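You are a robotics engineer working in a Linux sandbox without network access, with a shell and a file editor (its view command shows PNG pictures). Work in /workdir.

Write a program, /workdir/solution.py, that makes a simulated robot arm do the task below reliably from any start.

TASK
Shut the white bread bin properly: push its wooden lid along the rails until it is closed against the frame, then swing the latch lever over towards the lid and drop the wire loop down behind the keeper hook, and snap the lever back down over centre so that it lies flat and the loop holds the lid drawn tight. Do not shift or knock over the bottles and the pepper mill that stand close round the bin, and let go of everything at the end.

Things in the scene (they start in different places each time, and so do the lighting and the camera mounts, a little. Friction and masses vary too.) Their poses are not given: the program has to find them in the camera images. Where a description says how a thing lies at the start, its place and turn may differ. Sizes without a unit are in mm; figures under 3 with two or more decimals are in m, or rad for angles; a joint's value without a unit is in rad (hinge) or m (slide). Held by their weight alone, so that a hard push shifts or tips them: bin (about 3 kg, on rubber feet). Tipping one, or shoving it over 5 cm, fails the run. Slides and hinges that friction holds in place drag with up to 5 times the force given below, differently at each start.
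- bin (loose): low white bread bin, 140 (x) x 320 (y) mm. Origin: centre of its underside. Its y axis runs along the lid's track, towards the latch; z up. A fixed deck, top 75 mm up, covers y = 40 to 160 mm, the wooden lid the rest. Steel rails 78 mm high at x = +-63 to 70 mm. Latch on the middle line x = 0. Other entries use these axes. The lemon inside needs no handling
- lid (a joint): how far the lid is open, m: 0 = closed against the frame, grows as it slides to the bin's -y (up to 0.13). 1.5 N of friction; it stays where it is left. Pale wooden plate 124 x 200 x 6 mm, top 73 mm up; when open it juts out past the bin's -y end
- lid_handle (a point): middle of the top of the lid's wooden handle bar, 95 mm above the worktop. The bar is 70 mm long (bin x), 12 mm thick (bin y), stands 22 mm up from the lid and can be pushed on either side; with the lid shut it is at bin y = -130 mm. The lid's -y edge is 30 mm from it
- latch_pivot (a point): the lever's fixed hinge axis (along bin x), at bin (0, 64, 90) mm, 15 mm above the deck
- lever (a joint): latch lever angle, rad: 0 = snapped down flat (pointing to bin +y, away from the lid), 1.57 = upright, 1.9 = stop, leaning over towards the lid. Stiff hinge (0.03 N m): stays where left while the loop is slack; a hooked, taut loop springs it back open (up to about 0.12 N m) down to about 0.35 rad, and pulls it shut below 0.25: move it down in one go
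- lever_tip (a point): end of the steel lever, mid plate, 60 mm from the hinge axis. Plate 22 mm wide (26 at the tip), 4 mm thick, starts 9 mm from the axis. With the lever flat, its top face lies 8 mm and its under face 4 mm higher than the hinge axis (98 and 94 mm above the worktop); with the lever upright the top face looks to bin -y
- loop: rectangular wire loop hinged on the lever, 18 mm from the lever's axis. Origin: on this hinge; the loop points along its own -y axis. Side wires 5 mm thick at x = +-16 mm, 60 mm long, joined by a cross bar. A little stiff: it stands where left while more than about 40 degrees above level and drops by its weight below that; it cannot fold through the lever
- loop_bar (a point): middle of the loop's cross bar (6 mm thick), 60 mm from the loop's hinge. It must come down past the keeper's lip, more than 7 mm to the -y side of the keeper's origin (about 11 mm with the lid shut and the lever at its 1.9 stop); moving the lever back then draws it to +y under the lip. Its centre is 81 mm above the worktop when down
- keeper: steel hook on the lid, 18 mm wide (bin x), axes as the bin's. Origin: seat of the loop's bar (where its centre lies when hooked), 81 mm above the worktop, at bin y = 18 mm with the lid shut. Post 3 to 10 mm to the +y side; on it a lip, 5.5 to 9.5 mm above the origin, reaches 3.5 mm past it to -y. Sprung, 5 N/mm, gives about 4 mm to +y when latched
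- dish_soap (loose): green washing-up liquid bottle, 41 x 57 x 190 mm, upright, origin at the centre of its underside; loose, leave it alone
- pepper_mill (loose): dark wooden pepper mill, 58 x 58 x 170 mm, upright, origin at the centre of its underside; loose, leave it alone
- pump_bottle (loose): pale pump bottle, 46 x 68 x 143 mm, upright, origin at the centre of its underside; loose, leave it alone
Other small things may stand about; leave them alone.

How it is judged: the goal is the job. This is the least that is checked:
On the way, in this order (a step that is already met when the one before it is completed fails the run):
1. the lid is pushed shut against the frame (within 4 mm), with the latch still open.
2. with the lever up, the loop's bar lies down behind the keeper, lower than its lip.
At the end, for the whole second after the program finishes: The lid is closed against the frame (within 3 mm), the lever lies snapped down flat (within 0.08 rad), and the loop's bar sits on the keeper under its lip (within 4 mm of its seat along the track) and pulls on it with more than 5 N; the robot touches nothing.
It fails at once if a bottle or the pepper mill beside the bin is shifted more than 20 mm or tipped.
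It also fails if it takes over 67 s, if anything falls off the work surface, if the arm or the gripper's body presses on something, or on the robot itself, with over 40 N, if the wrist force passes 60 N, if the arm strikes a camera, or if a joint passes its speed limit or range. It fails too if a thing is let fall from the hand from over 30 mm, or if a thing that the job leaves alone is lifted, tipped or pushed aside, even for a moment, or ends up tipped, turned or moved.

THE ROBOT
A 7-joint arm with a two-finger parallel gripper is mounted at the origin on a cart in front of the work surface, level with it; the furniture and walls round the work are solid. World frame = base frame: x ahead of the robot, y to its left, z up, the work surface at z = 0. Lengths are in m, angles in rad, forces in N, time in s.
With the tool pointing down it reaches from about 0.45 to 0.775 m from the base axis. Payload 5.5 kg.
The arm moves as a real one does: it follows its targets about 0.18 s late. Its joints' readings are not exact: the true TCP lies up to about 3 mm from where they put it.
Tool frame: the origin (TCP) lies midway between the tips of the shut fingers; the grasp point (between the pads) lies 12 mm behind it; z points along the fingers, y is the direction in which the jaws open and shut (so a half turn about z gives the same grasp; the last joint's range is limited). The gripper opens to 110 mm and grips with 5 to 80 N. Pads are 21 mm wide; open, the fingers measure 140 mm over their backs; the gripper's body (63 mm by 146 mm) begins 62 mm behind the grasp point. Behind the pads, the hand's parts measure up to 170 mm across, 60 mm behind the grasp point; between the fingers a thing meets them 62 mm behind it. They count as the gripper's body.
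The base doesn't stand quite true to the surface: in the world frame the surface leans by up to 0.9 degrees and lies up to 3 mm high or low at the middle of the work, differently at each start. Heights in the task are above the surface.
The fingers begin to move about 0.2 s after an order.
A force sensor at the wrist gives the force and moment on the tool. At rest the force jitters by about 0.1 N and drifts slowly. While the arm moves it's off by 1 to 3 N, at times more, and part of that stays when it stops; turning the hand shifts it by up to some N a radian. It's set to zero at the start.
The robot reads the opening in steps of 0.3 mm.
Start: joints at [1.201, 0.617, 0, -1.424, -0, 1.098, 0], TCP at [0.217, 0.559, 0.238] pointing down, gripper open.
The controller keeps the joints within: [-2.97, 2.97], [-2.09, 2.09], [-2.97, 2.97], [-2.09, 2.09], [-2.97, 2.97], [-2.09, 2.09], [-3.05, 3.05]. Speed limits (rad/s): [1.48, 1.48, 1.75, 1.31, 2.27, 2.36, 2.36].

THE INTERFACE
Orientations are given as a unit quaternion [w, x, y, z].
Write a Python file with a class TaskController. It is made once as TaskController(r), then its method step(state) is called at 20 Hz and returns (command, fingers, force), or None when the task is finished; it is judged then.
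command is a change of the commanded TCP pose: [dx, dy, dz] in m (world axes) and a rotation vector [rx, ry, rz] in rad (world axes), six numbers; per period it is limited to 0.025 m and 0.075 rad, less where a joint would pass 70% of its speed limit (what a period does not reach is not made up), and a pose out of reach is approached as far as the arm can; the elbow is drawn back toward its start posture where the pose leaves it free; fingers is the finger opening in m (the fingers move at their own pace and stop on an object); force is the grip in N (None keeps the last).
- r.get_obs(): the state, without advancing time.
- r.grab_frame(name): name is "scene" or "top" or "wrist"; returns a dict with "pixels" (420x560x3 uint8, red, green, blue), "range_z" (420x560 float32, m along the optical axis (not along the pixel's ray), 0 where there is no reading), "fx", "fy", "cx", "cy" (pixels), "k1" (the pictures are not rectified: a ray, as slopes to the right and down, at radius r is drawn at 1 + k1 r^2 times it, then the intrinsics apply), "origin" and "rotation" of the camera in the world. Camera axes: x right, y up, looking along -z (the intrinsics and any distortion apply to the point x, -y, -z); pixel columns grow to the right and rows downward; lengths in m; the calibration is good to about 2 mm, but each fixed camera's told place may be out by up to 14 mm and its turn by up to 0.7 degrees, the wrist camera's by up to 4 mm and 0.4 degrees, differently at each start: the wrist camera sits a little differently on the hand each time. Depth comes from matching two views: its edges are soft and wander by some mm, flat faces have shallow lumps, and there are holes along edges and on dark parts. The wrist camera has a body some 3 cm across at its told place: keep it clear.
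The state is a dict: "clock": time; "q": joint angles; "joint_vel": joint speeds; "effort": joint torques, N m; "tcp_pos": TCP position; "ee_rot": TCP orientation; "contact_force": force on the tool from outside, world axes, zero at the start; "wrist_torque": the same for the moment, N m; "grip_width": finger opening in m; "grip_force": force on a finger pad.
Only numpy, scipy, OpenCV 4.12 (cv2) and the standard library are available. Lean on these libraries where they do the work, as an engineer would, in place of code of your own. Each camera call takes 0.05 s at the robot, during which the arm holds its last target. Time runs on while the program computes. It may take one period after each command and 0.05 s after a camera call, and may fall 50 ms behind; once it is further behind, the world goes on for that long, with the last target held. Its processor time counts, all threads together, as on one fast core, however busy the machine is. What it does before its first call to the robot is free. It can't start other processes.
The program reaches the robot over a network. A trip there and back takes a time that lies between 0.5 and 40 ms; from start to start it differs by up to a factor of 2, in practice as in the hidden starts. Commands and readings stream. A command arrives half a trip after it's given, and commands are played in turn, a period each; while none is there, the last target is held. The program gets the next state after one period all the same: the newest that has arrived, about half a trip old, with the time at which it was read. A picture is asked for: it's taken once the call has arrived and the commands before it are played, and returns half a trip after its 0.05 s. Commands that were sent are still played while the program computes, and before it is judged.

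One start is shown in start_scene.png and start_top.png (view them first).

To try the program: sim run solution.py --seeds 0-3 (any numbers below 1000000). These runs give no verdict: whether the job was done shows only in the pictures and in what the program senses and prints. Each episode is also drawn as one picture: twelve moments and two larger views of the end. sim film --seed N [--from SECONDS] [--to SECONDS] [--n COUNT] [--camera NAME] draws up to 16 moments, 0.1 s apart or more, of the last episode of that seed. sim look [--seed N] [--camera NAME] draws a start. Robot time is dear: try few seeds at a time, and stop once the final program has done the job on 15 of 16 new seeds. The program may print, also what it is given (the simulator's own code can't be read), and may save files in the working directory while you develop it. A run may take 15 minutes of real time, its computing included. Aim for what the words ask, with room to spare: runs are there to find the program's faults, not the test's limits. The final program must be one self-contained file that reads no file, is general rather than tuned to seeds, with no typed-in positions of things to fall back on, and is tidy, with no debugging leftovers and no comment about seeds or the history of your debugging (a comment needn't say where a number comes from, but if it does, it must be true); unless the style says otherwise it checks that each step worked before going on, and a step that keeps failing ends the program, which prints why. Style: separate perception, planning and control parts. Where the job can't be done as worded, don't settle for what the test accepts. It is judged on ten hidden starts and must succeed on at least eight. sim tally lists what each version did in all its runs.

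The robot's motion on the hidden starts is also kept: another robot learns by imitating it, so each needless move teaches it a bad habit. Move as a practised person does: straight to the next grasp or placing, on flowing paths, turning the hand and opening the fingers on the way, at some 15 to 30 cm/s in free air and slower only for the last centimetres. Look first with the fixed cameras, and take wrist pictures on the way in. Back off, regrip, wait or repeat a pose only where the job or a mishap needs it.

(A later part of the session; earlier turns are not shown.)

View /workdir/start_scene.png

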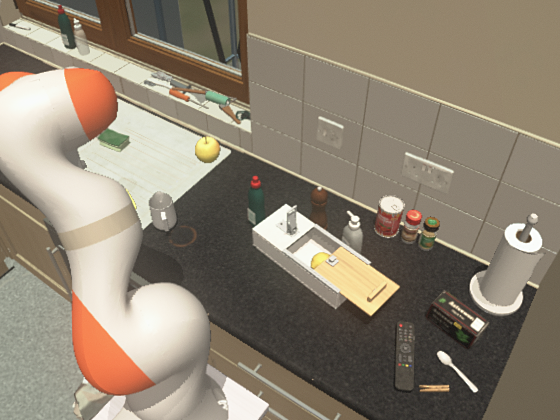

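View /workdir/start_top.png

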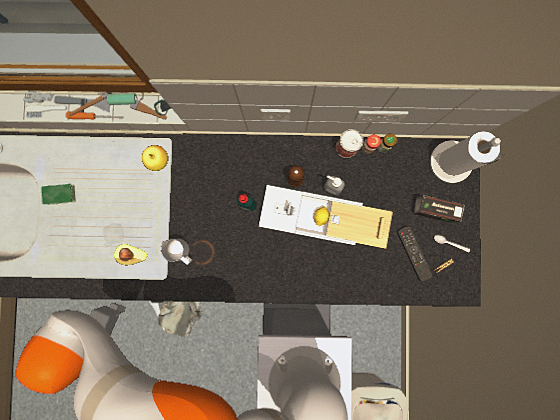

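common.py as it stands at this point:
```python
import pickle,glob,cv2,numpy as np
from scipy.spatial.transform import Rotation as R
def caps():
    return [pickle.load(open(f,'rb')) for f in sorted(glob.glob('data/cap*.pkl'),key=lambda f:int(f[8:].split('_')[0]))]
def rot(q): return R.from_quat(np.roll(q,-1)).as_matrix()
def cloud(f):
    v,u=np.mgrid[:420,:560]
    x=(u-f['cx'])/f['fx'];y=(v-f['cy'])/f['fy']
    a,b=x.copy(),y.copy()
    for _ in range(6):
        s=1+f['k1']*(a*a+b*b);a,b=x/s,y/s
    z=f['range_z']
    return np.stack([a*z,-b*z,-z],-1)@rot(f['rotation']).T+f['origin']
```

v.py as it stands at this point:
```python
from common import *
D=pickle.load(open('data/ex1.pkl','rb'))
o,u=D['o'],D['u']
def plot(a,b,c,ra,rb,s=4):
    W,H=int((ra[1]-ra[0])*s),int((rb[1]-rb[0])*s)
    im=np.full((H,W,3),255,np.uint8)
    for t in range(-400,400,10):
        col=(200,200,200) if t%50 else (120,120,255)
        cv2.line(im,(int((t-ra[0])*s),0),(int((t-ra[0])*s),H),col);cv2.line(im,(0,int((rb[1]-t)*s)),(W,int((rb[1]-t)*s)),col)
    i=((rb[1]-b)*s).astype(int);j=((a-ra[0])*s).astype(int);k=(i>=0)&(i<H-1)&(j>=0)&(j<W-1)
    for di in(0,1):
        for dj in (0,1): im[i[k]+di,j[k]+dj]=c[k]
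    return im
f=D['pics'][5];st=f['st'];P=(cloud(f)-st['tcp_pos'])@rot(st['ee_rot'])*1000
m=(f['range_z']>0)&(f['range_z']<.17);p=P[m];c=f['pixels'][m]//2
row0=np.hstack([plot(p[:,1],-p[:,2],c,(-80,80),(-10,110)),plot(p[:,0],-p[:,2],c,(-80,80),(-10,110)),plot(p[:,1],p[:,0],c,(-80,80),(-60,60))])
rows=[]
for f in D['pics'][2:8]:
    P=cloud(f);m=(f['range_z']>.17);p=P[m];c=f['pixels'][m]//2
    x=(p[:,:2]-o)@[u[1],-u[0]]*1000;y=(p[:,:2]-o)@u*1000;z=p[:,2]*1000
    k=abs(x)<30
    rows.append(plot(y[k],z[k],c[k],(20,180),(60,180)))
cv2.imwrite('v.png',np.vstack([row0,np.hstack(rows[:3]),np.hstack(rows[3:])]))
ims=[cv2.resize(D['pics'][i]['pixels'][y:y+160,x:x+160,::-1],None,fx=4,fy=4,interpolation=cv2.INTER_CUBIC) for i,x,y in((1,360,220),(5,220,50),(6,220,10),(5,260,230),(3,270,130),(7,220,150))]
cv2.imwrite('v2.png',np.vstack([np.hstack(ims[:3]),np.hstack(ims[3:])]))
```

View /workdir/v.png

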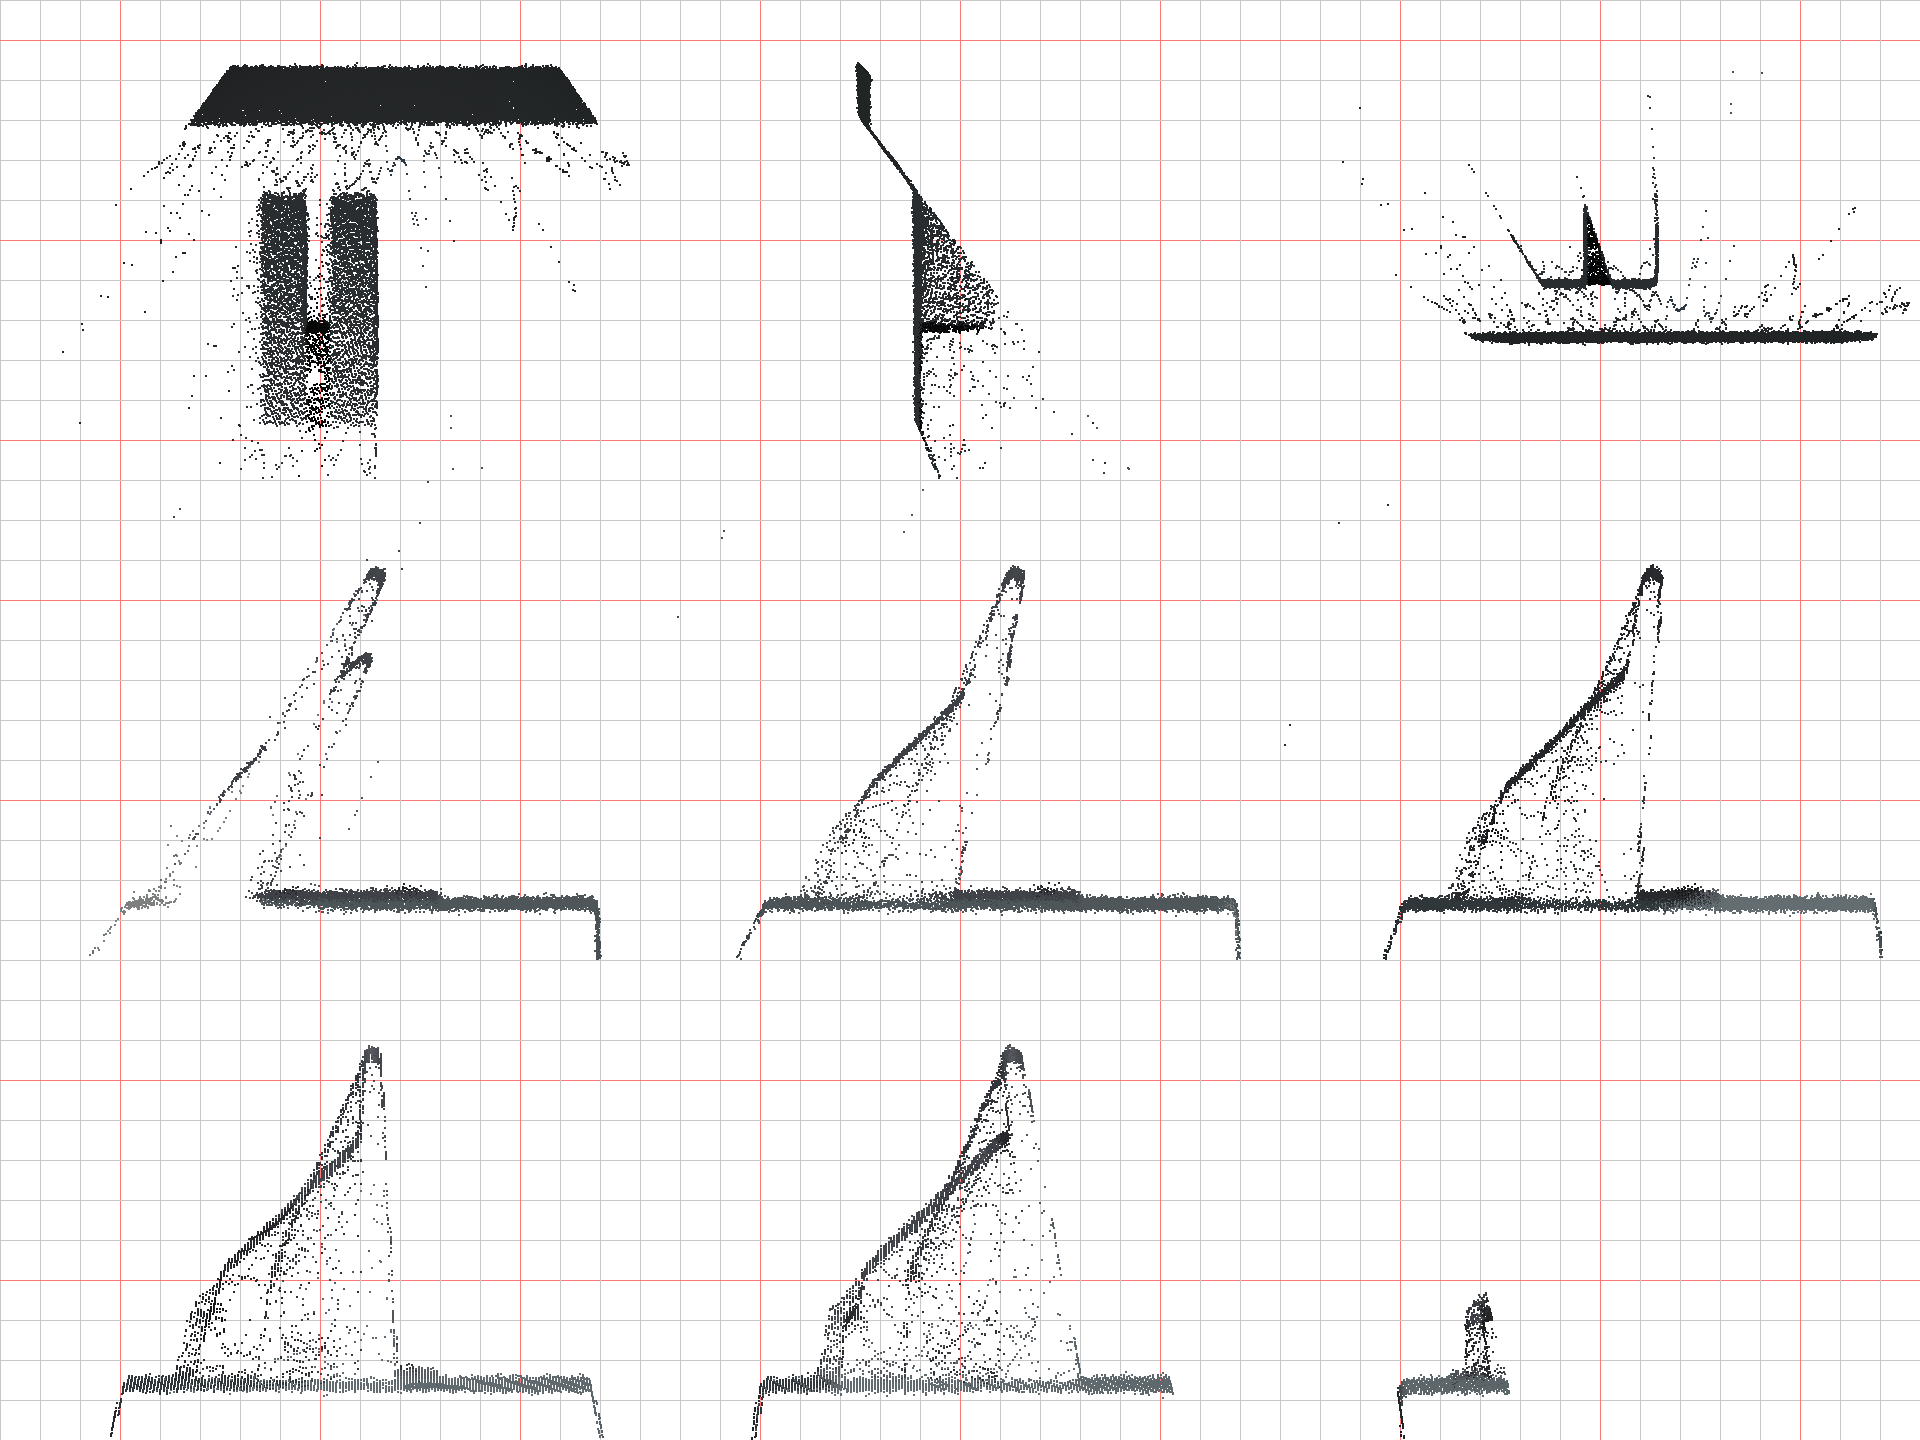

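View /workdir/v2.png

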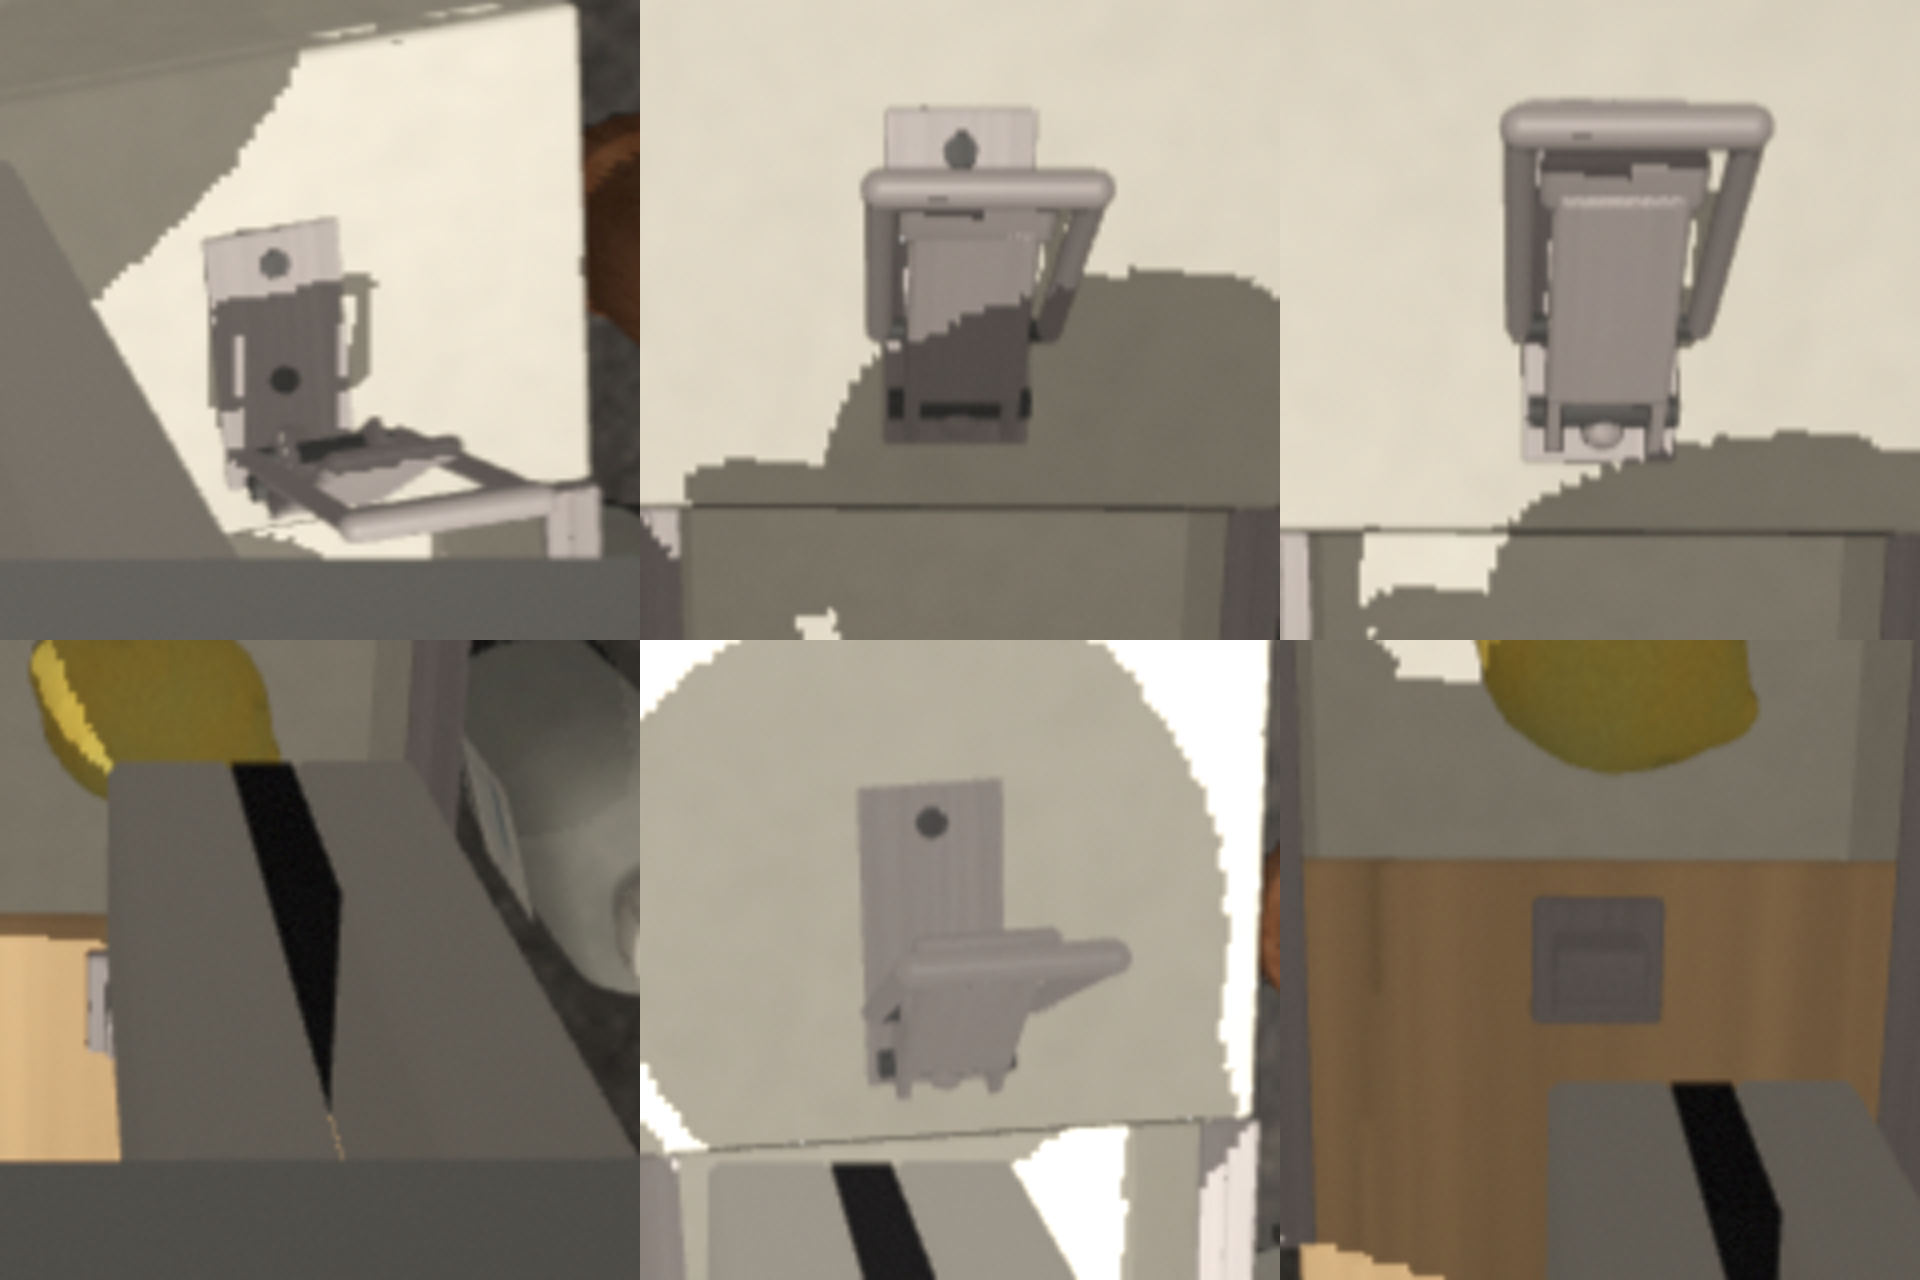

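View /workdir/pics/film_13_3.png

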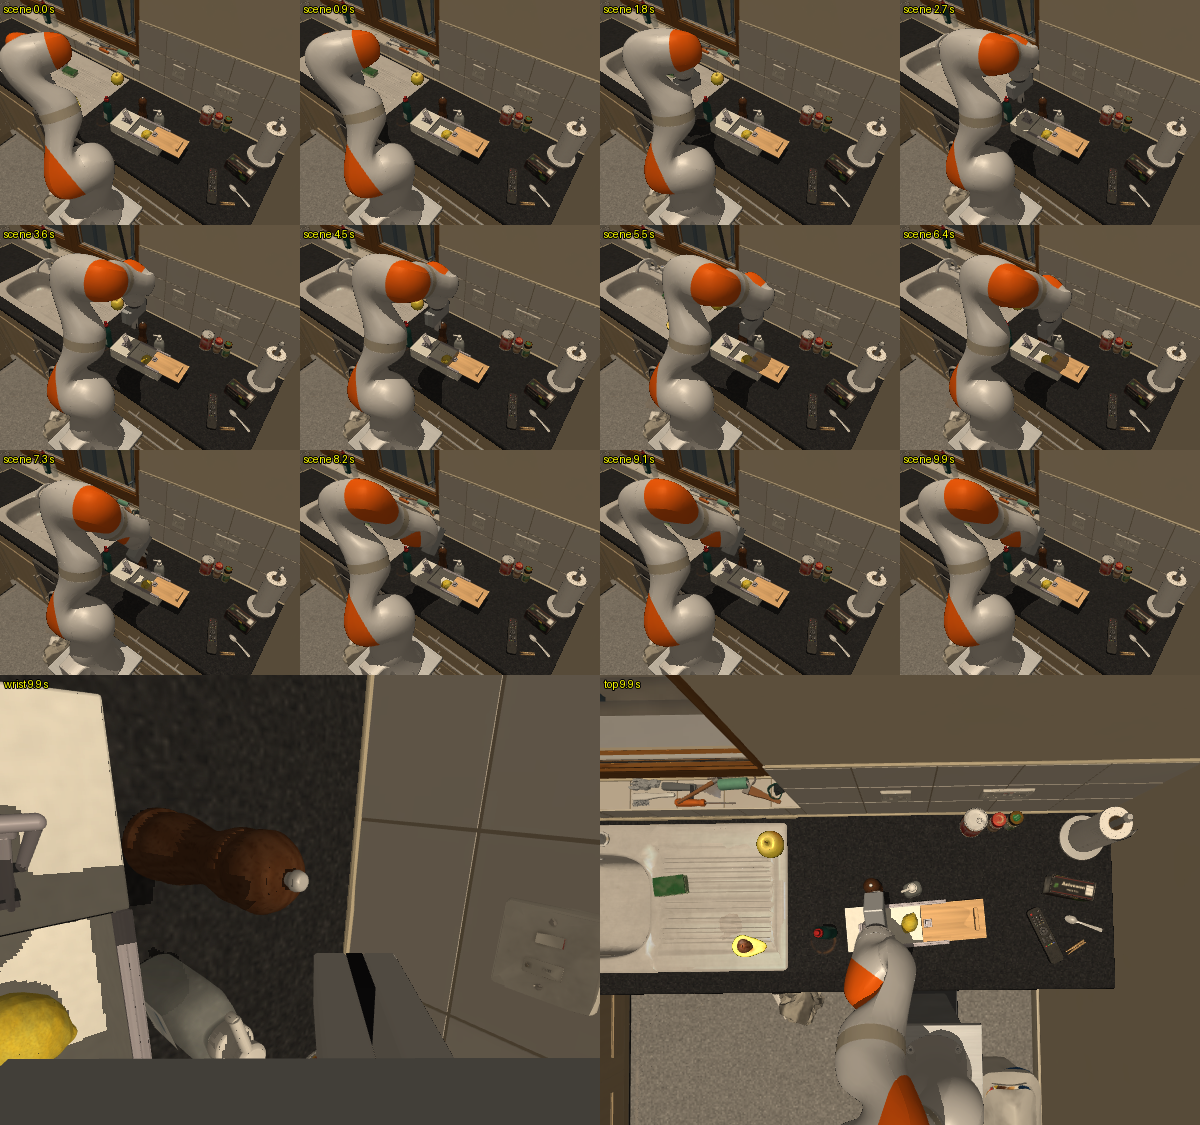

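```bash
cd /workdir; cat > v.py <<'E'
from common import *
from scipy.optimize import least_squares
from scipy.signal import lsim
D=pickle.load(open('data/ex1.pkl','rb'))
L=[l for l in D['log'] if l[0]['clock']<6.7]
t=np.array([l[0]['clock'] for l in L]);m=np.array([l[0]['tcp_pos'][1] for l in L]);c=np.array([l[1][1] for l in L])
T=np.arange(0,6.8,.002)
def sim(p):
    k=np.clip(np.searchsorted(t,T-p[0])-1,0,len(t)-2)
    fr=np.clip((T-p[0]-t[k])/.05,0,1); u=c[k]+(c[k+1]-c[k])*fr-c[0]
    _,y,_=lsim(([1],[p[1]*p[2],p[1]+p[2],1]),u,T); return np.interp(t,T,y)+c[0]-m
r=least_squares(sim,[.04,.09,.03],diff_step=.05);print(r.x,abs(r.fun).max())
# kinematics
A=[];b=[]
for st,_ in D['log']:
    q=st['q'];M=R.from_euler('ZY',q[:2]);e=M.apply([0,0,.42]);w=e+(M*R.from_euler('ZY',[q[2],-q[3]])).apply([0,0,.4])
    A.append(np.c_[[0,0,1],rot(st['ee_rot'])[:,2]]);b.append(st['tcp_pos']-w)
print(np.linalg.lstsq(np.vstack(A),np.hstack(b),rcond=None)[:2], D['log'][-1][0]['q'])
for d in caps():
    f=d['wrist'];st=d['obs'];P=(cloud(f)-st['tcp_pos'])@rot(st['ee_rot'])*1000
    p=P[(f['range_z']>0)&(f['range_z']<.2)]
    s=p[(p[:,2]>-50)&(p[:,2]<-8)&(abs(p[:,0]+10)<6)&(abs(p[:,1])<75)]
    x=np.median(s[:,0]); s=p[(abs(p[:,0]-x)<1.2)&(p[:,2]>-50)&(abs(p[:,1])<78)]
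    a,b=s[s[:,1]>0],s[s[:,1]<0]
    bd=p[(p[:,2]<-82)&(p[:,0]<-15)]
    print('x %.1f ztip %.1f %.1f  y %.1f  body %.1f'%(x,np.percentile(a[:,2],99),np.percentile(b[:,2],99),(np.percentile(a[:,1],[5,95]).mean()+np.percentile(b[:,1],[5,95]).mean())/2,np.median(bd[:,0])), np.percentile(a[:,1],[1,99]).round(1))
for f in D['pics'][5:6]:
    st=f['st'];P=(cloud(f)-st['tcp_pos'])@rot(st['ee_rot'])*1000
    p=P[(f['range_z']>0)&(f['range_z']<.2)]
    s=p[(p[:,2]>-50)&(p[:,2]<-8)&(abs(p[:,0]+10)<6)&(abs(p[:,1])<75)]
    x=np.median(s[:,0]); s=p[(abs(p[:,0]-x)<1.2)&(p[:,2]>-50)&(abs(p[:,1])<78)]
    print(x,np.percentile(s[:,2],[99,99.9]),np.percentile(s[:,1],[1,5,95,99]))
E
python3 v.py
```

```text
[0.03765026 0.13120669 0.02395196] 0.0015746323644252325
(array([0.36  , 0.2835]), array([1.14404419e-29])) [ 0.98295389  0.46793189 -0.69762615 -2.09339857 -0.28919058 -0.03869974
 -0.88756194]
x -8.1 ztip -4.4 -2.5  y -1.5  body -21.8 [53.1 67. ]
x -8.6 ztip -3.5 -2.5  y 2.5  body -22.4 [57.3 71.1]
x -7.4 ztip -2.4 -2.4  y -0.6  body -21.0 [53.8 67.7]
x -10.3 ztip -4.2 -3.4  y -0.4  body -24.2 [54.2 68.4]
x -10.7 ztip -0.4 1.5  y -0.2  body -24.7 [54.4 68.3]
x -12.6 ztip -0.4 -0.7  y -1.2  body -26.6 [53.4 67.8]
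x -9.9 ztip -5.5 -4.8  y -1.5  body -23.8 [53.3 67.2]
x -9.9 ztip -3.4 -3.3  y 0.9  body -24.0 [55.8 69.5]
x -9.0 ztip -3.6 -3.7  y 1.1  body -22.9 [55.9 70.1]
x -9.9 ztip -3.2 -2.9  y -1.8  body -23.5 [52.8 66.7]
x -7.8 ztip -1.6 -0.3  y 2.2  body -21.5 [56.8 70.9]
x -7.1 ztip -1.6 -2.3  y -1.1  body -20.8 [53.4 67.4]
-10.628567805333601 [-4.40193566 -2.29568973] [-14.59195994 -13.45973406  12.88372668  13.83970449]
scipy/signal/_ltisys.py:1970: RuntimeWarning: overflow encountered in matmul
  xout[i] = xout[i-1] @ Ad + U[i-1] @ Bd0 + U[i] @ Bd1
scipy/signal/_ltisys.py:1972: RuntimeWarning: overflow encountered in matmul
  yout = squeeze(xout @ C.T) + squeeze(U @ D.T)
scipy/signal/_ltisys.py:1972: RuntimeWarning: invalid value encountered in matmul
  yout = squeeze(xout @ C.T) + squeeze(U @ D.T)
```

```bash
cd /workdir; cat > solution.py <<'E'
"""Shut the bread bin and latch it, using the shut fingers as a pusher.

Perception turns depth pictures into the bin's frame and the state of its latch.
Planning lays fingertip paths in the bin's frame.  Control follows those paths,
feels for the stops, and checks each step before it goes on to the next.
"""
from collections import namedtuple

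import cv2
import numpy as np
from scipy.spatial.transform import Rotation

MM = 1e-3

# The bin, in its own frame.  Pairs are (y, z).
BIN_WIDTH, BIN_LENGTH = 140 * MM, 320 * MM
DECK_Z, DECK_NEAR_Y, DECK_FAR_Y = 75 * MM, 40 * MM, 160 * MM
LID_Z, LID_TRAVEL = 73 * MM, 130 * MM
HANDLE_BACK_Y, HANDLE_TOP_Z = -136 * MM, 95 * MM      # with the lid shut
PIVOT = np.array([64, 90]) * MM
LEVER_LENGTH, LEVER_STOP = 60 * MM, 1.9
LEVER_UNDER, LEVER_TOP = 4 * MM, 8 * MM               # the faces' offsets from the hinge axis
LOOP_HINGE, LOOP_LENGTH = 18 * MM, 60 * MM
WIRE_X, WIRE_RADIUS = 16 * MM, 2.5 * MM
LIP_UNDER_Z = 86.5 * MM
TALLEST_BOTTLE = 190 * MM

# The robot.
PERIOD = 0.05
FINGER_HALF = 10.5 * MM                               # half a finger's width, along tool x
SHOULDER = np.array([0.0, 0.0, 0.36])
WRIST_TO_TCP = 0.2835
MIN_WRIST_REACH = 0.43                                # shoulder to wrist, elbow short of its limit


class StepFailed(Exception):
    """The job cannot go on; the message says why."""


def rotation_of(quaternion):
    return Rotation.from_quat(np.roll(quaternion, -1))


def lever_point(angle, along, off):
    """(y, z) of the point `along` the lever and `off` it towards its top face."""
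    c, s = np.cos(angle), np.sin(angle)
    return PIVOT + np.array([along * c - off * s, along * s + off * c])


# ---------------------------------------------------------------- perception

class BinFrame:
    """The bin's origin and axes in the world."""

    def __init__(self, origin, y_axis, up):
        x_axis = np.cross(y_axis, up)
        x_axis /= np.linalg.norm(x_axis)
        self.origin = origin
        self.axes = np.column_stack([x_axis, np.cross(up, x_axis), up])

    @property
    def yaw(self):
        return np.arctan2(self.axes[1, 0], self.axes[0, 0])

    def to_world(self, points):
        return points @ self.axes.T + self.origin

    def to_bin(self, points):
        return (points - self.origin) @ self.axes


class View:
    """A picture as a grid of world points."""

    def __init__(self, frame, stride=1):
        self.pixels = frame["pixels"][::stride, ::stride]
        self.depth = frame["range_z"][::stride, ::stride]
        self.valid = self.depth > 0
        self.origin = np.array(frame["origin"], float)
        rows, cols = np.indices(self.depth.shape, dtype=np.float32) * stride
        right = (cols - np.float32(frame["cx"])) / np.float32(frame["fx"])
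        down = (rows - np.float32(frame["cy"])) / np.float32(frame["fy"])
        drawn_r2, scale = right ** 2 + down ** 2, 1.0
        for _ in range(3):
            scale = 1 + np.float32(frame["k1"]) * drawn_r2 / scale ** 2
        local = np.dstack([right / scale, -down / scale, -np.ones_like(down)]) * self.depth[..., None]
        self.points = local @ rotation_of(frame["rotation"]).as_matrix().T + self.origin

    def shift(self, offset):
        self.points += offset
        self.origin += offset

    def in_bin(self, frame):
        return frame.to_bin(self.points[self.valid])


def within(values, low, high):
    return (values > low) & (values < high)


def fit_plane(points, tolerances):
    """A point on and the upward normal of the main, nearly level plane among `points`."""
    if len(points) < 200:
        raise StepFailed("the worktop is not in view")
    points = points[::max(1, len(points) // 4000)]
    design = np.column_stack([points[:, :2], np.ones(len(points))])
    coef = np.array([0.0, 0.0, np.median(points[:, 2])])
    for tolerance in tolerances:
        near = np.abs(design @ coef - points[:, 2]) < tolerance
        coef = np.linalg.lstsq(design[near], points[near, 2], rcond=None)[0]
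    normal = np.array([-coef[0], -coef[1], 1.0])
    return points[near].mean(axis=0), normal / np.linalg.norm(normal)


def find_bin(view):
    """Rough frame of the bin, and how far its lid is open, from the overhead camera."""
    reachable = view.valid & (np.linalg.norm(view.points[..., :2], axis=-1) < 0.95)
    base, up = fit_plane(view.points[reachable & (np.abs(view.points[..., 2]) < 0.04)],
                         (0.02, 0.012, 0.008, 0.005, 0.005))
    height = (view.points - base) @ up
    level = reachable & within(height, DECK_Z - 0.015, HANDLE_TOP_Z + 0.005)
    hsv = cv2.cvtColor(view.pixels, cv2.COLOR_RGB2HSV)
    level &= hsv[..., 2] > 0.5 * np.percentile(hsv[..., 2][level], 75)
    mask = cv2.morphologyEx(level.astype(np.uint8), cv2.MORPH_CLOSE, np.ones((3, 3), np.uint8))
    outlines, _ = cv2.findContours(mask, cv2.RETR_EXTERNAL, cv2.CHAIN_APPROX_SIMPLE)
    for outline in sorted(outlines, key=cv2.contourArea, reverse=True)[:5]:
        blob = cv2.drawContours(np.zeros_like(mask), [outline], 0, 1, cv2.FILLED)
        blob = cv2.morphologyEx(blob, cv2.MORPH_OPEN, cv2.getStructuringElement(cv2.MORPH_ELLIPSE, (9, 9)))
        blob = (blob > 0) & level
        if blob.sum() < 500:
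            continue
        xy = view.points[blob][:, :2]
        centre, sides, degrees = cv2.minAreaRect(xy.astype(np.float32))
        if abs(min(sides) - BIN_WIDTH) > 0.03 or not -0.02 < max(sides) - BIN_LENGTH < LID_TRAVEL + 0.03:
            continue
        heading = np.radians(degrees if sides[0] > sides[1] else degrees + 90)
        axis = np.array([np.cos(heading), np.sin(heading)])
        along, saturation = (xy - centre) @ axis, hsv[..., 1][blob]
        if np.median(saturation[along > 0.1]) > np.median(saturation[along < -0.1]):
            axis = -axis                               # the wooden end is -y, the white end +y
        origin = np.append(centre + axis * (max(sides) / 2 - DECK_FAR_Y), 0.0)
        return BinFrame(origin, np.append(axis, 0.0), np.array([0.0, 0.0, 1.0])), max(sides) - BIN_LENGTH
    raise StepFailed("the overhead camera shows nothing of the bin's size")


def camera_offset(view, state):
    """Correction to the wrist camera's told place (tool axes), from where it sees the shut fingers."""
    near = view.points[view.valid & (view.depth < 0.2)]
    tool = rotation_of(state["ee_rot"])
    p = (near - view.origin) @ tool.as_matrix() + tool.inv().apply(view.origin - state["tcp_pos"])
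    p = p[(np.abs(p[:, 0] + FINGER_HALF) < 6 * MM) & (np.abs(p[:, 1]) < 22 * MM) & within(p[:, 2], -45 * MM, 8 * MM)]
    if len(p) < 200:
        raise StepFailed("the wrist camera does not see the fingers")
    face = np.median(p[:, 0])
    p = p[np.abs(p[:, 0] - face) < 1.2 * MM]
    middle = np.percentile(p[:, 1], [5, 95]).mean()
    tip = np.percentile(p[:, 2], 99) + 2 * MM          # depth edges are soft and fall short
    return np.array([-FINGER_HALF - face, -middle, -tip])


def strip_ends(position, value, width=6 * MM):
    """Rows of (position, least value, greatest value) over the well filled strips of `position`."""
    index = np.floor(position / width).astype(int)
    strips = [((k + 0.5) * width, value[index == k]) for k in np.unique(index)]
    return np.array([(at, v.min(), v.max()) for at, v in strips if len(v) > 10]).reshape(-1, 3)


def refine_bin(view, rough):
    """Exact frame of the bin from the edges of its deck and rails in a wrist picture."""
    _, up = fit_plane(view.points[view.valid & (np.abs(view.points[..., 2]) < 0.025)],
                      (0.01, 0.005, 0.003, 0.002))
    frame = BinFrame(rough.origin, rough.axes[:, 1], up)
    x, y, z = np.moveaxis(frame.to_bin(view.points), -1, 0)
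    about = view.valid & (np.abs(x) < 0.11) & within(y, -0.08, 0.2) & (np.abs(z - DECK_Z) < 0.02)
    on_deck = about & (np.abs(x) < 0.05) & within(y, 0.06, 0.14)
    if on_deck.sum() < 300:
        raise StepFailed("the wrist camera does not see the bin's deck")
    deck_z = np.median(z[on_deck])
    level = about & within(z - deck_z, -4 * MM, 6 * MM)
    _, labels = cv2.connectedComponents(level.astype(np.uint8))
    top = view.points[labels == np.bincount(labels[level & on_deck]).argmax()]
    frame.origin = frame.origin + (deck_z - DECK_Z) * up
    for _ in range(2):
        x, y, _ = frame.to_bin(top).T
        across = strip_ends(y, x)
        across = across[np.abs(across[:, 2] - across[:, 1] - BIN_WIDTH) < 6 * MM]
        deck = y > DECK_NEAR_Y - 0.035
        along = strip_ends(x[deck], y[deck])
        along = along[np.abs(along[:, 2] - along[:, 1] - (DECK_FAR_Y - DECK_NEAR_Y)) < 6 * MM]
        if len(across) < 10 or len(along) < 5:
            raise StepFailed("the deck's edges are not clear in the wrist picture")
        slope, middle_x = np.polyfit(across[:, 0], across[:, 1:].mean(axis=1), 1)
        middle_y = np.median(along[:, 1:].mean(axis=1) + slope * along[:, 0]) - (DECK_NEAR_Y + DECK_FAR_Y) / 2
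        frame = BinFrame(frame.to_world(np.array([middle_x + slope * middle_y, middle_y, 0.0])),
                         frame.axes @ [slope, 1.0, 0.0], up)
    return frame


def best_angle(points, centre, angles, span, offsets):
    """The angle at which most (y, z) points lie on a line beside the ray from `centre`; None if few do."""
    y, z = (points - centre).T
    c, s = np.cos(angles)[:, None], np.sin(angles)[:, None]
    miss = z * c - y * s - np.reshape(offsets, (-1, 1))
    support = (within(y * c + z * s, *span) * np.exp(-(miss / (1.5 * MM)) ** 2)).sum(axis=1)
    return angles[support.argmax()] if support.max() > 10 else None


Latch = namedtuple("Latch", "lever bar_z top rear")


def read_latch(view, frame, fingertip):
    """Lever angle, height of the loop's bar, and how far the latch reaches up and towards +y."""
    p = view.in_bin(frame)
    p = p[(np.abs(p[:, 0]) < 0.022) & within(p[:, 1], -0.01, 0.145) & within(p[:, 2], DECK_Z + 5 * MM, 0.178)]
    finger = frame.to_bin(fingertip)
    p = p[(np.abs(p[:, 1] - finger[1]) > FINGER_HALF + 4 * MM) | (p[:, 2] < finger[2] - 6 * MM)]
    side, yz = np.abs(p[:, 0]), p[:, 1:]

    angles = np.arange(-0.1, LEVER_STOP + 0.1, 0.01)
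    eye_y, eye_z = frame.to_bin(view.origin)[1:] - PIVOT
    seen_face = np.where(eye_z * np.cos(angles) > eye_y * np.sin(angles), LEVER_TOP, LEVER_UNDER)
    lever = best_angle(yz[side < 9 * MM], PIVOT, angles, (22 * MM, LEVER_LENGTH + MM), seen_face)
    if lever is None:
        raise StepFailed("the wrist camera does not see the lever")

    hinge = lever_point(lever, LOOP_HINGE, 0.0)
    loop = best_angle(yz[np.abs(side - WIRE_X) < 2 * MM], hinge, np.arange(lever, np.pi + 0.6, 0.01),
                      (22 * MM, LOOP_LENGTH), -WIRE_RADIUS)
    bar_z = np.inf if loop is None else hinge[1] + LOOP_LENGTH * np.sin(loop)
    tip = lever_point(lever, LEVER_LENGTH, LEVER_UNDER)
    high = yz[yz[:, 1] > tip[1] - 15 * MM]
    return Latch(lever, bar_z, np.percentile(high[:, 1], 99.5), max(tip[0], np.percentile(high[:, 0], 99)))


# ------------------------------------------------------------------ planning

FAST, BRISK, GENTLE, CREEP = 0.27, 0.13, 0.07, 0.018   # m/s
ACCELERATION = 0.7
TRAVEL_Z = TALLEST_BOTTLE + 48 * MM
LOOK_Y = 60 * MM                                       # from here the wrist camera sees the whole deck
PUSH_Z = LID_Z + 9 * MM
SHUT_Y = HANDLE_BACK_Y - FINGER_HALF                   # the fingertip when it has shut the lid
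BITE = 11 * MM                                         # how far the fingertip overlaps the lever's end

# A fingertip position in the bin's frame, the speed on the way to it, and how far its corner is rounded.
Waypoint = namedtuple("Waypoint", "point speed blend")


def at(y, z, speed, blend=0.0, x=0.0):
    return Waypoint(np.array([x, y, z]), speed, blend)


def plan_to_handle(opening):
    """Down behind the handle."""
    y = SHUT_Y - opening - 15 * MM
    return [at(y - 8 * MM, HANDLE_TOP_Z + 35 * MM, FAST, 50 * MM), at(y, PUSH_Z, BRISK, 10 * MM)]


def plan_approach(opening):
    """Over the bottles and the latch, and on towards the handle."""
    return [at(LOOK_Y, TRAVEL_Z, FAST, 80 * MM, x=-25 * MM)] + plan_to_handle(opening)


def plan_lid_push(opening):
    """Along the rails, creeping for the last stretch and aiming a little past the frame."""
    meet = min(SHUT_Y - opening + 4 * MM, SHUT_Y - 8 * MM)
    return [at(meet, PUSH_Z, GENTLE), at(SHUT_Y - 6 * MM, PUSH_Z, BRISK), at(SHUT_Y + 7 * MM, PUSH_Z, CREEP)]


def plan_leave_handle():
    return [at(SHUT_Y - 6 * MM, HANDLE_TOP_Z + 25 * MM, BRISK, 18 * MM)]


def lever_pusher(angle, face):
    """Fingertip (y, z) that holds the lever at `angle` by its `face`.

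    A lever that leans towards the finger meets its flank; one that leans away meets its lower edge.
    """
    side = 1 if face == LEVER_UNDER else -1
    if side * np.cos(angle) > 0:
        contact = lever_point(angle, LEVER_LENGTH, face) - [0.0, BITE]
    else:
        contact = lever_point(angle, LEVER_LENGTH - BITE, face)
    return contact + [side * FINGER_HALF, 0.0]


def lever_arc(start, end, face, speed):
    angles = np.linspace(start, end, 2 + int(abs(end - start) / 0.15))
    return [at(*lever_pusher(angle, face), speed, 4 * MM) for angle in angles]


def plan_lever_over(latch, start_y):
    """Over the latch, down behind the lever, and round with it to its stop."""
    over = latch.top + 16 * MM
    behind = latch.rear + FINGER_HALF + 9 * MM
    first = min(latch.lever, LEVER_STOP - 0.3)
    return ([at(max(start_y, min(latch.rear - 50 * MM, 20 * MM)), over, FAST, 60 * MM),
             at(behind + 3 * MM, over, FAST, 22 * MM),
             at(behind, lever_pusher(first, LEVER_UNDER)[1] - 2 * MM, BRISK, 8 * MM)]
            + lever_arc(first + 0.05, LEVER_STOP - 0.1, LEVER_UNDER, GENTLE)
            + [at(*lever_pusher(LEVER_STOP, LEVER_UNDER), CREEP)])


def loop_pusher(elevation):
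    """Fingertip (y, z) that rests on the bar of the loop at `elevation` above level, lever at its stop."""
    bar = lever_point(LEVER_STOP, LOOP_HINGE, 0.0) + LOOP_LENGTH * np.array([-np.cos(elevation), np.sin(elevation)])
    return bar + [4 * MM * np.sign(elevation), 3 * MM]


def plan_before_lever():
    y, z = lever_pusher(LEVER_STOP, LEVER_TOP)
    return [at(y - 6 * MM, z, GENTLE)]


def plan_tip_loop():
    """Over the lever's end and down on the loop's bar until the loop falls by its weight."""
    over = lever_point(LEVER_STOP, LEVER_LENGTH, LEVER_UNDER)[1] + 10 * MM
    return [at(lever_pusher(LEVER_STOP, LEVER_UNDER)[0] + MM, over, BRISK, 8 * MM),
            at(loop_pusher(0.8)[0], over, BRISK, 12 * MM),
            at(*loop_pusher(0.35), GENTLE, 6 * MM)] + plan_before_lever()


def plan_press_loop():
    """Round the loop's whole arc, for a loop that has not fallen."""
    arc = [at(*loop_pusher(elevation), GENTLE, 5 * MM) for elevation in (0.35, 0.1, -0.15)]
    return arc + [at(*loop_pusher(-0.38), CREEP)]


def plan_lever_down(angle):
    """Round with the lever in one go, creeping for the last stretch and aiming a little past flat."""
    y, z = lever_pusher(0.0, LEVER_TOP)
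    return lever_arc(angle, 0.11, LEVER_TOP, GENTLE) + [at(y, z - 5 * MM, CREEP)]


def plan_withdraw():
    """Up off the lever, to where the wrist camera sees the whole latch."""
    y, z = lever_pusher(0.0, LEVER_TOP)
    return [at(y, z + 25 * MM, BRISK, 15 * MM), at(PIVOT[0], z + 85 * MM, FAST)]


def time_path(points, speeds, blends, start_speed):
    """Round a polyline's corners and time it; returns positions and velocities, a period apart."""
    legs = np.diff(points, axis=0)
    lengths = np.maximum(np.linalg.norm(legs, axis=1), 1e-9)
    units = legs / lengths[:, None]
    cuts = np.concatenate([[0.0], np.minimum(blends[:-1], np.minimum(lengths[:-1], lengths[1:]) / 2), [0.0]])
    pieces, limits = [], []
    for i, speed in enumerate(speeds):
        corner = points[i + 1]
        begin, end = points[i] + units[i] * cuts[i], corner - units[i] * cuts[i + 1]
        straight = np.linspace(begin, end, 2 + int(np.linalg.norm(end - begin) / MM))
        pieces.append(straight)
        limits.append(np.full(len(straight), speed))
        if cuts[i + 1] > 0:
            t = np.linspace(0, 1, 21)[:, None]
            after = corner + units[i + 1] * cuts[i + 1]
            pieces.append((1 - t) ** 2 * end + 2 * t * (1 - t) * corner + t ** 2 * after)
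            tangent = (1 - t) * units[i] + t * units[i + 1]
            bend = np.linalg.norm(np.cross(units[i], units[i + 1])) + 1e-9
            radius = 2 * cuts[i + 1] * np.linalg.norm(tangent, axis=1) ** 3 / bend
            limits.append(np.minimum(np.sqrt(ACCELERATION * radius) + 1e-3, np.linspace(speed, speeds[i + 1], 21)))
    path, limit = np.vstack(pieces), np.concatenate(limits) ** 2
    steps = np.linalg.norm(np.diff(path, axis=0), axis=1)
    gain = 2 * ACCELERATION * np.concatenate([[0.0], np.cumsum(steps)])
    limit[0], limit[-1] = start_speed ** 2, 0.0
    limit = np.minimum.accumulate(limit - gain) + gain
    limit = np.minimum.accumulate((limit + gain)[::-1])[::-1] - gain
    speed = np.sqrt(np.maximum(limit, 1e-5))
    times = np.concatenate([[0.0], np.cumsum(2 * steps / (speed[1:] + speed[:-1]))])
    ticks = np.arange(0.0, times[-1] + 2 * PERIOD, PERIOD)
    positions = np.column_stack([np.interp(ticks, times, axis) for axis in path.T])
    velocities = (positions[2:] - positions[:-2]) / (2 * PERIOD)
    velocities[-1] = 0.0
    return positions[1:-1], velocities


def hand_orientation(position, yaw):
    """Pointing down with tool x at `yaw`; leaning outwards where the elbow would otherwise fold too far."""
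    radius = np.hypot(*position[:2])
    rise = position[2] + WRIST_TO_TCP - SHOULDER[2]
    shortfall = np.sqrt(max(MIN_WRIST_REACH ** 2 - rise ** 2, 0.0)) - radius
    lean = max(shortfall, 0.0) / WRIST_TO_TCP * np.array([-position[1], position[0], 0.0]) / radius
    return Rotation.from_rotvec(lean) * Rotation.from_euler("xz", [np.pi, yaw])


# ------------------------------------------------------------------- control

class Arm:
    """Turns paths into pose changes, one each period, and watches the wrist force."""

    LEAD = 0.11            # s; the target leads the path by most of the arm's lag
    TURN_RATE = 0.6        # rad/s
    TOUCH_FORCE = 5.0      # N; the rise that marks a stop while creeping
    CRASH_FORCE = 25.0     # N

    def __init__(self, state):
        self.state = state
        self.position = np.array(state["tcp_pos"], float)
        self.velocity = np.zeros(3)
        self.target = self.position.copy()
        self.orientation = rotation_of(state["ee_rot"])
        tool_x = self.orientation.apply([1.0, 0.0, 0.0])
        self.yaw = self.goal_yaw = np.arctan2(tool_x[1], tool_x[0])
        self.yaw_rate = 0.0

    def turn_to(self, yaw):
        self.goal_yaw = self.yaw + (yaw - self.yaw + np.pi) % (2 * np.pi) - np.pi

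    def command(self, position, velocity):
        wanted = np.clip(2.5 * (self.goal_yaw - self.yaw), -self.TURN_RATE, self.TURN_RATE)
        self.yaw_rate += np.clip(wanted - self.yaw_rate, -PERIOD, PERIOD)
        self.yaw += self.yaw_rate * PERIOD
        target = position + self.LEAD * velocity
        orientation = hand_orientation(target, self.yaw)
        change = np.concatenate([target - self.target, (orientation * self.orientation.inv()).as_rotvec()])
        self.position, self.velocity, self.target, self.orientation = position, velocity, target, orientation
        return change

    def hold(self, periods):
        for _ in range(periods):
            yield self.command(self.position, np.zeros(3))

    def follow(self, frame, waypoints, until=None):
        """Follow `waypoints`, flowing on from the present motion.

        Returns "until" as soon as `until()` holds (still moving), "touch" on meeting a stop
        while creeping along the last leg, "blocked" on a hard contact, and otherwise "end".
        """
        points = [self.position] + [frame.to_world(w.point) for w in waypoints]
        speeds, blends = [w.speed for w in waypoints], [w.blend for w in waypoints]
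        speed = np.linalg.norm(self.velocity)
        if speed > GENTLE:
            points.insert(1, self.position + 0.2 * self.velocity)
            speeds, blends = [speed] + speeds, [0.1 * speed] + blends
        last_leg = points[-1] - points[-2]
        creep_length = np.linalg.norm(last_leg)
        feeling = speeds[-1] <= CREEP
        free_force, least = self.state["contact_force"], np.inf
        for position, velocity in zip(*time_path(np.array(points), speeds, np.array(blends), speed)):
            yield self.command(position, velocity)
            force = self.state["contact_force"]
            if np.linalg.norm(force - free_force) > self.CRASH_FORCE and force @ velocity < 0:
                return self.halt("blocked")
            if feeling and np.linalg.norm(points[-1] - position) < creep_length:
                resistance = -force @ last_leg / creep_length
                least = min(least, resistance)
                if resistance > least + self.TOUCH_FORCE:
                    return self.halt("touch")
            if until is not None and until():
                return "until"
        return "end"

    def halt(self, reason):
        self.position, self.velocity = np.array(self.state["tcp_pos"], float), np.zeros(3)
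        return reason


class TaskController:
    TRIES = 3
    GRIP = 30.0

    def __init__(self, r):
        self.robot = r
        self.arm = Arm(r.get_obs())
        self.frame = self.opening = self.latch = self.camera_offset = None
        self.job = self.run()

    def step(self, state):
        self.arm.state = state
        try:
            return next(self.job), 0.0, self.GRIP
        except StopIteration:
            return None
        except StepFailed as reason:
            print(f"Giving up: {reason}.")
            return None

    def run(self):
        self.frame, self.opening = find_bin(View(self.robot.grab_frame("top")))
        yield from self.approach()
        yield from self.shut_lid()
        yield from self.hook_loop()
        yield from self.snap_lever()
        print("The bin is shut and latched.")

    def fingertip(self):
        return self.frame.to_bin(self.arm.state["tcp_pos"])

    def move(self, waypoints, what, until=None):
        outcome = yield from self.arm.follow(self.frame, waypoints, until)
        if outcome == "blocked":
            yield from self.arm.hold(4)
            raise StepFailed(f"the hand met something hard while {what}")
        return outcome

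    def wrist_view(self):
        view = View(self.robot.grab_frame("wrist"), stride=1)
        if self.camera_offset is None:
            self.camera_offset = camera_offset(view, self.arm.state)
        view.shift(rotation_of(self.arm.state["ee_rot"]).apply(self.camera_offset))
        return view

    def look_at_latch(self):
        self.latch = read_latch(self.wrist_view(), self.frame, self.arm.state["tcp_pos"])

    def approach(self):
        self.arm.turn_to(self.frame.yaw - np.pi / 2)
        yield from self.move(plan_approach(self.opening), "approaching", lambda: self.fingertip()[1] < LOOK_Y + 10 * MM)
        view = self.wrist_view()
        self.frame = refine_bin(view, self.frame)
        self.latch = read_latch(view, self.frame, self.arm.state["tcp_pos"])
        self.arm.turn_to(self.frame.yaw - np.pi / 2)

    def shut_lid(self):
        outcome = yield from self.move(plan_to_handle(self.opening) + plan_lid_push(self.opening), "pushing the lid")
        print("lid", outcome, (self.fingertip()[1] - SHUT_Y) / MM)

    def hook_loop(self):
        o = yield from self.move(plan_leave_handle() + plan_lever_over(self.latch, SHUT_Y), "swinging the lever")
        print("lever", o)
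        yield from self.move(plan_tip_loop(), "tipping the loop")
        yield from self.arm.hold(2)
        self.look_at_latch()
        print(self.latch)

    def snap_lever(self):
        o = yield from self.move(plan_lever_down(LEVER_STOP), "pressing the lever")
        print("snap", o, self.fingertip() / MM)
        yield from self.move(plan_withdraw(), "withdrawing")
        self.look_at_latch()
        print(self.latch)
E
cat > t.py <<'E'
from common import *
import solution as S, time
for i,d in enumerate(caps()):
    t=time.process_time();f,op=S.find_bin(S.View(d['top']));print(i,f.origin.round(3),np.degrees(f.yaw).round(1),round(op,3),time.process_time()-t)
    if i==3: f3=f
D=pickle.load(open('data/ex1.pkl','rb'))
for p in D['pics'][2:7]:
    t=time.process_time();v=S.View(p);t1=time.process_time();off=S.camera_offset(v,p['st']);v.shift(S.rotation_of(p['st']['ee_rot']).apply(off));t2=time.process_time()
    try:
        f=S.refine_bin(v,f3);t3=time.process_time();l=S.read_latch(v,f,p['st']['tcp_pos'])
        print((off*1e3).round(1),f.origin.round(4),np.degrees(f.yaw).round(2),f.axes[:,2].round(4),np.round(l,3),np.diff([t,t1,t2,t3,time.process_time()]).round(3))
    except S.StepFailed as e: print(e)
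E
OMP_NUM_THREADS=1 OPENBLAS_NUM_THREADS=1 python3 t.py
```

```text
0 [0.568 0.096 0.   ] -25.6 0.056 0.03757495599999999
1 [0.455 0.067 0.   ] 22.8 0.08 0.02332431800000001
2 [0.502 0.103 0.   ] -21.0 0.083 0.018889704000000007
3 [0.477 0.101 0.   ] 4.2 0.115 0.019300892999999986
4 [0.538 0.198 0.   ] -21.8 0.116 0.018486973000000018
5 [0.47  0.212 0.   ] -11.5 0.067 0.019247663000000026
6 [0.503 0.073 0.   ] -6.2 0.055 0.018805013000000037
7 [0.627 0.156 0.   ] -13.8 0.09 0.01933201299999998
8 [0.477 0.107 0.   ] 14.4 0.059 0.019439223000000005
9 [0.606 0.072 0.   ] 14.5 0.101 0.01919028300000003
10 [0.572 0.008 0.   ] -18.6 0.067 0.01891535100000008
11 [0.543 0.165 0.   ] -23.7 0.085 0.019146322999999965
[-1.3  1.2  2.2] [ 0.4793  0.113  -0.0028] 4.4 [-0.0137 -0.0026  0.9999] [0.76  0.156 0.159 0.106] [0.012 0.003 0.011 0.008]
[-1.1  1.   2.2] [ 0.4791  0.1124 -0.0029] 4.49 [-0.0133 -0.0023  0.9999] [0.76  0.158 0.159 0.106] [0.005 0.003 0.013 0.009]
[-0.8  0.7  2.3] [ 0.4792  0.1117 -0.0031] 4.36 [-0.0135 -0.0024  0.9999] [0.77  0.158 0.159 0.106] [0.005 0.003 0.012 0.009]
[0.1 0.3 2.3] [ 0.4794  0.1107 -0.0032] 4.25 [-0.0132 -0.0019  0.9999] [0.76  0.158 0.159 0.107] [0.004 0.003 0.013 0.011]
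the deck's edges are not clear in the wrist picture
```

```bash
cd /workdir; python3 - <<'E'
s=open('solution.py').read()
a=s.index('def camera_offset');b=s.index('    p = p[(np.abs(p[:, 0] + FINGER_HALF)')
s=s[:a]+'''class WristCamera:
    """The wrist camera, its told place corrected by where it sees the shut fingers."""

    def __init__(self, robot):
        """To be made while the arm is at rest."""
        self.robot = robot
        frame, state = robot.grab_frame("wrist"), robot.get_obs()
        to_tool = rotation_of(state["ee_rot"]).inv()
        self.place = to_tool.apply(frame["origin"] - state["tcp_pos"])
        self.turn = to_tool * rotation_of(frame["rotation"])
        self.correction = None

    def look(self):
        """A view, and where the fingertip was when it was taken."""
        frame = self.robot.grab_frame("wrist")
        view = View(frame)
        tool = (rotation_of(frame["rotation"]) * self.turn.inv()).as_matrix()
        fingertip = view.origin - tool @ self.place
        if self.correction is None:
            self.correction = -finger_offset((view.points[view.valid & (view.depth < 0.2)] - fingertip) @ tool)
        view.shift(tool @ self.correction)
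        return view, fingertip


def finger_offset(p):
    """How far from their true place the shut fingers appear among points `p` in the tool frame."""
'''+s[b:]
s=s.replace("return np.array([-FINGER_HALF - face, -middle, -tip])","return np.array([face + FINGER_HALF, middle, tip])")
a=s.index('    def wrist_view');b=s.index('    def approach')
s=s[:a]+'''    def look_at_latch(self):
        self.latch = read_latch(*self.camera.look(), self.frame)

'''+s[b:]
s=s.replace("def read_latch(view, frame, fingertip)","def read_latch(view, fingertip, frame)")
s=s.replace("view = self.wrist_view()","view, fingertip = self.camera.look()").replace('read_latch(view, self.frame, self.arm.state["tcp_pos"])','read_latch(view, fingertip, self.frame)')
s=s.replace("self.frame = self.opening = self.latch = self.camera_offset = None","self.camera = WristCamera(r)\n        self.frame = self.opening = self.latch = None")
s=s.replace("LOOK_Y = 60 * MM ","LOOK_Y = 80 * MM ").replace("LOOK_Y + 10 * MM","LOOK_Y").replace("at(LOOK_Y, TRAVEL_Z, FAST, 80","at(LOOK_Y - 30 * MM, TRAVEL_Z, FAST, 80")
open('solution.py','w').write(s)
E
cat > dev.py <<'E'
import pickle, time, glob
exec(open('solution.py').read())
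_TC=TaskController
class _R:
    def __init__(s,r): s.r=r; s.pics=[]
    def get_obs(s): return s.r.get_obs()
    def grab_frame(s,n):
        f=s.r.grab_frame(n); s.pics.append((n,f)); return f
class TaskController(_TC):
    def __init__(s,r):
        s.log=[]; s.rr=_R(r); super().__init__(s.rr)
    def step(s,st):
        t=time.process_time(); out=super().step(st)
        s.log.append((st,s.arm.position.copy(),s.arm.target.copy(),time.process_time()-t))
        if out is None:
            key='%.0f_%.0f'%tuple(abs(1e4*s.rr.pics[1][1]['origin'][:2]))
            print('log',key,'corr',(s.camera.correction*1e3).round(1),'origin',s.frame.origin.round(3),'yaw %.0f open %.3f'%(np.degrees(s.frame.yaw),s.opening))
            pickle.dump(dict(log=s.log,pics=s.rr.pics,o=s.frame.origin,ax=s.frame.axes,corr=s.camera.correction),open('data/run_%s.pkl'%key,'wb'))
        return out
E
cat > show.py <<'E'
from common import *
import sys
D=pickle.load(open('data/run_%s.pkl'%sys.argv[1],'rb'))
t0=float(sys.argv[2]) if len(sys.argv)>2 else 0; t1=float(sys.argv[3]) if len(sys.argv)>3 else 99
np.set_printoptions(suppress=True,precision=1,formatter={'float':lambda x:'%6.1f'%x})
for st,p,tg,c in D['log']:
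    if t0<=st['clock']<=t1: print('%.2f'%st['clock'],(p-D['o'])@D['ax']*1e3,(st['tcp_pos']-D['o'])@D['ax']*1e3,st['contact_force']@D['ax'],'%.0f'%(c*1e3))
ims=[f['pixels'][...,::-1] for n,f in D['pics'][2:]]
cv2.imwrite('v.png',np.hstack(ims))
E
sim run dev.py --seeds 3
```

```text
seed 3: ran (9.23 s)
  peaks (forces smoothed over 0.04 s; joint_speed as a share of its limit): {'wrist_N': 15.34, 'joint_speed': 0.42}
  printed:
    lid touch 0.7508368294491807
    Giving up: the hand met something hard while swinging the lever.
    log 4957_884 corr [0.1 0.2 2.2] origin [ 0.48   0.111 -0.003] yaw 4 open 0.115
seed 3 drawn, picture: /workdir/pics/film_14_3.png
1 run
```

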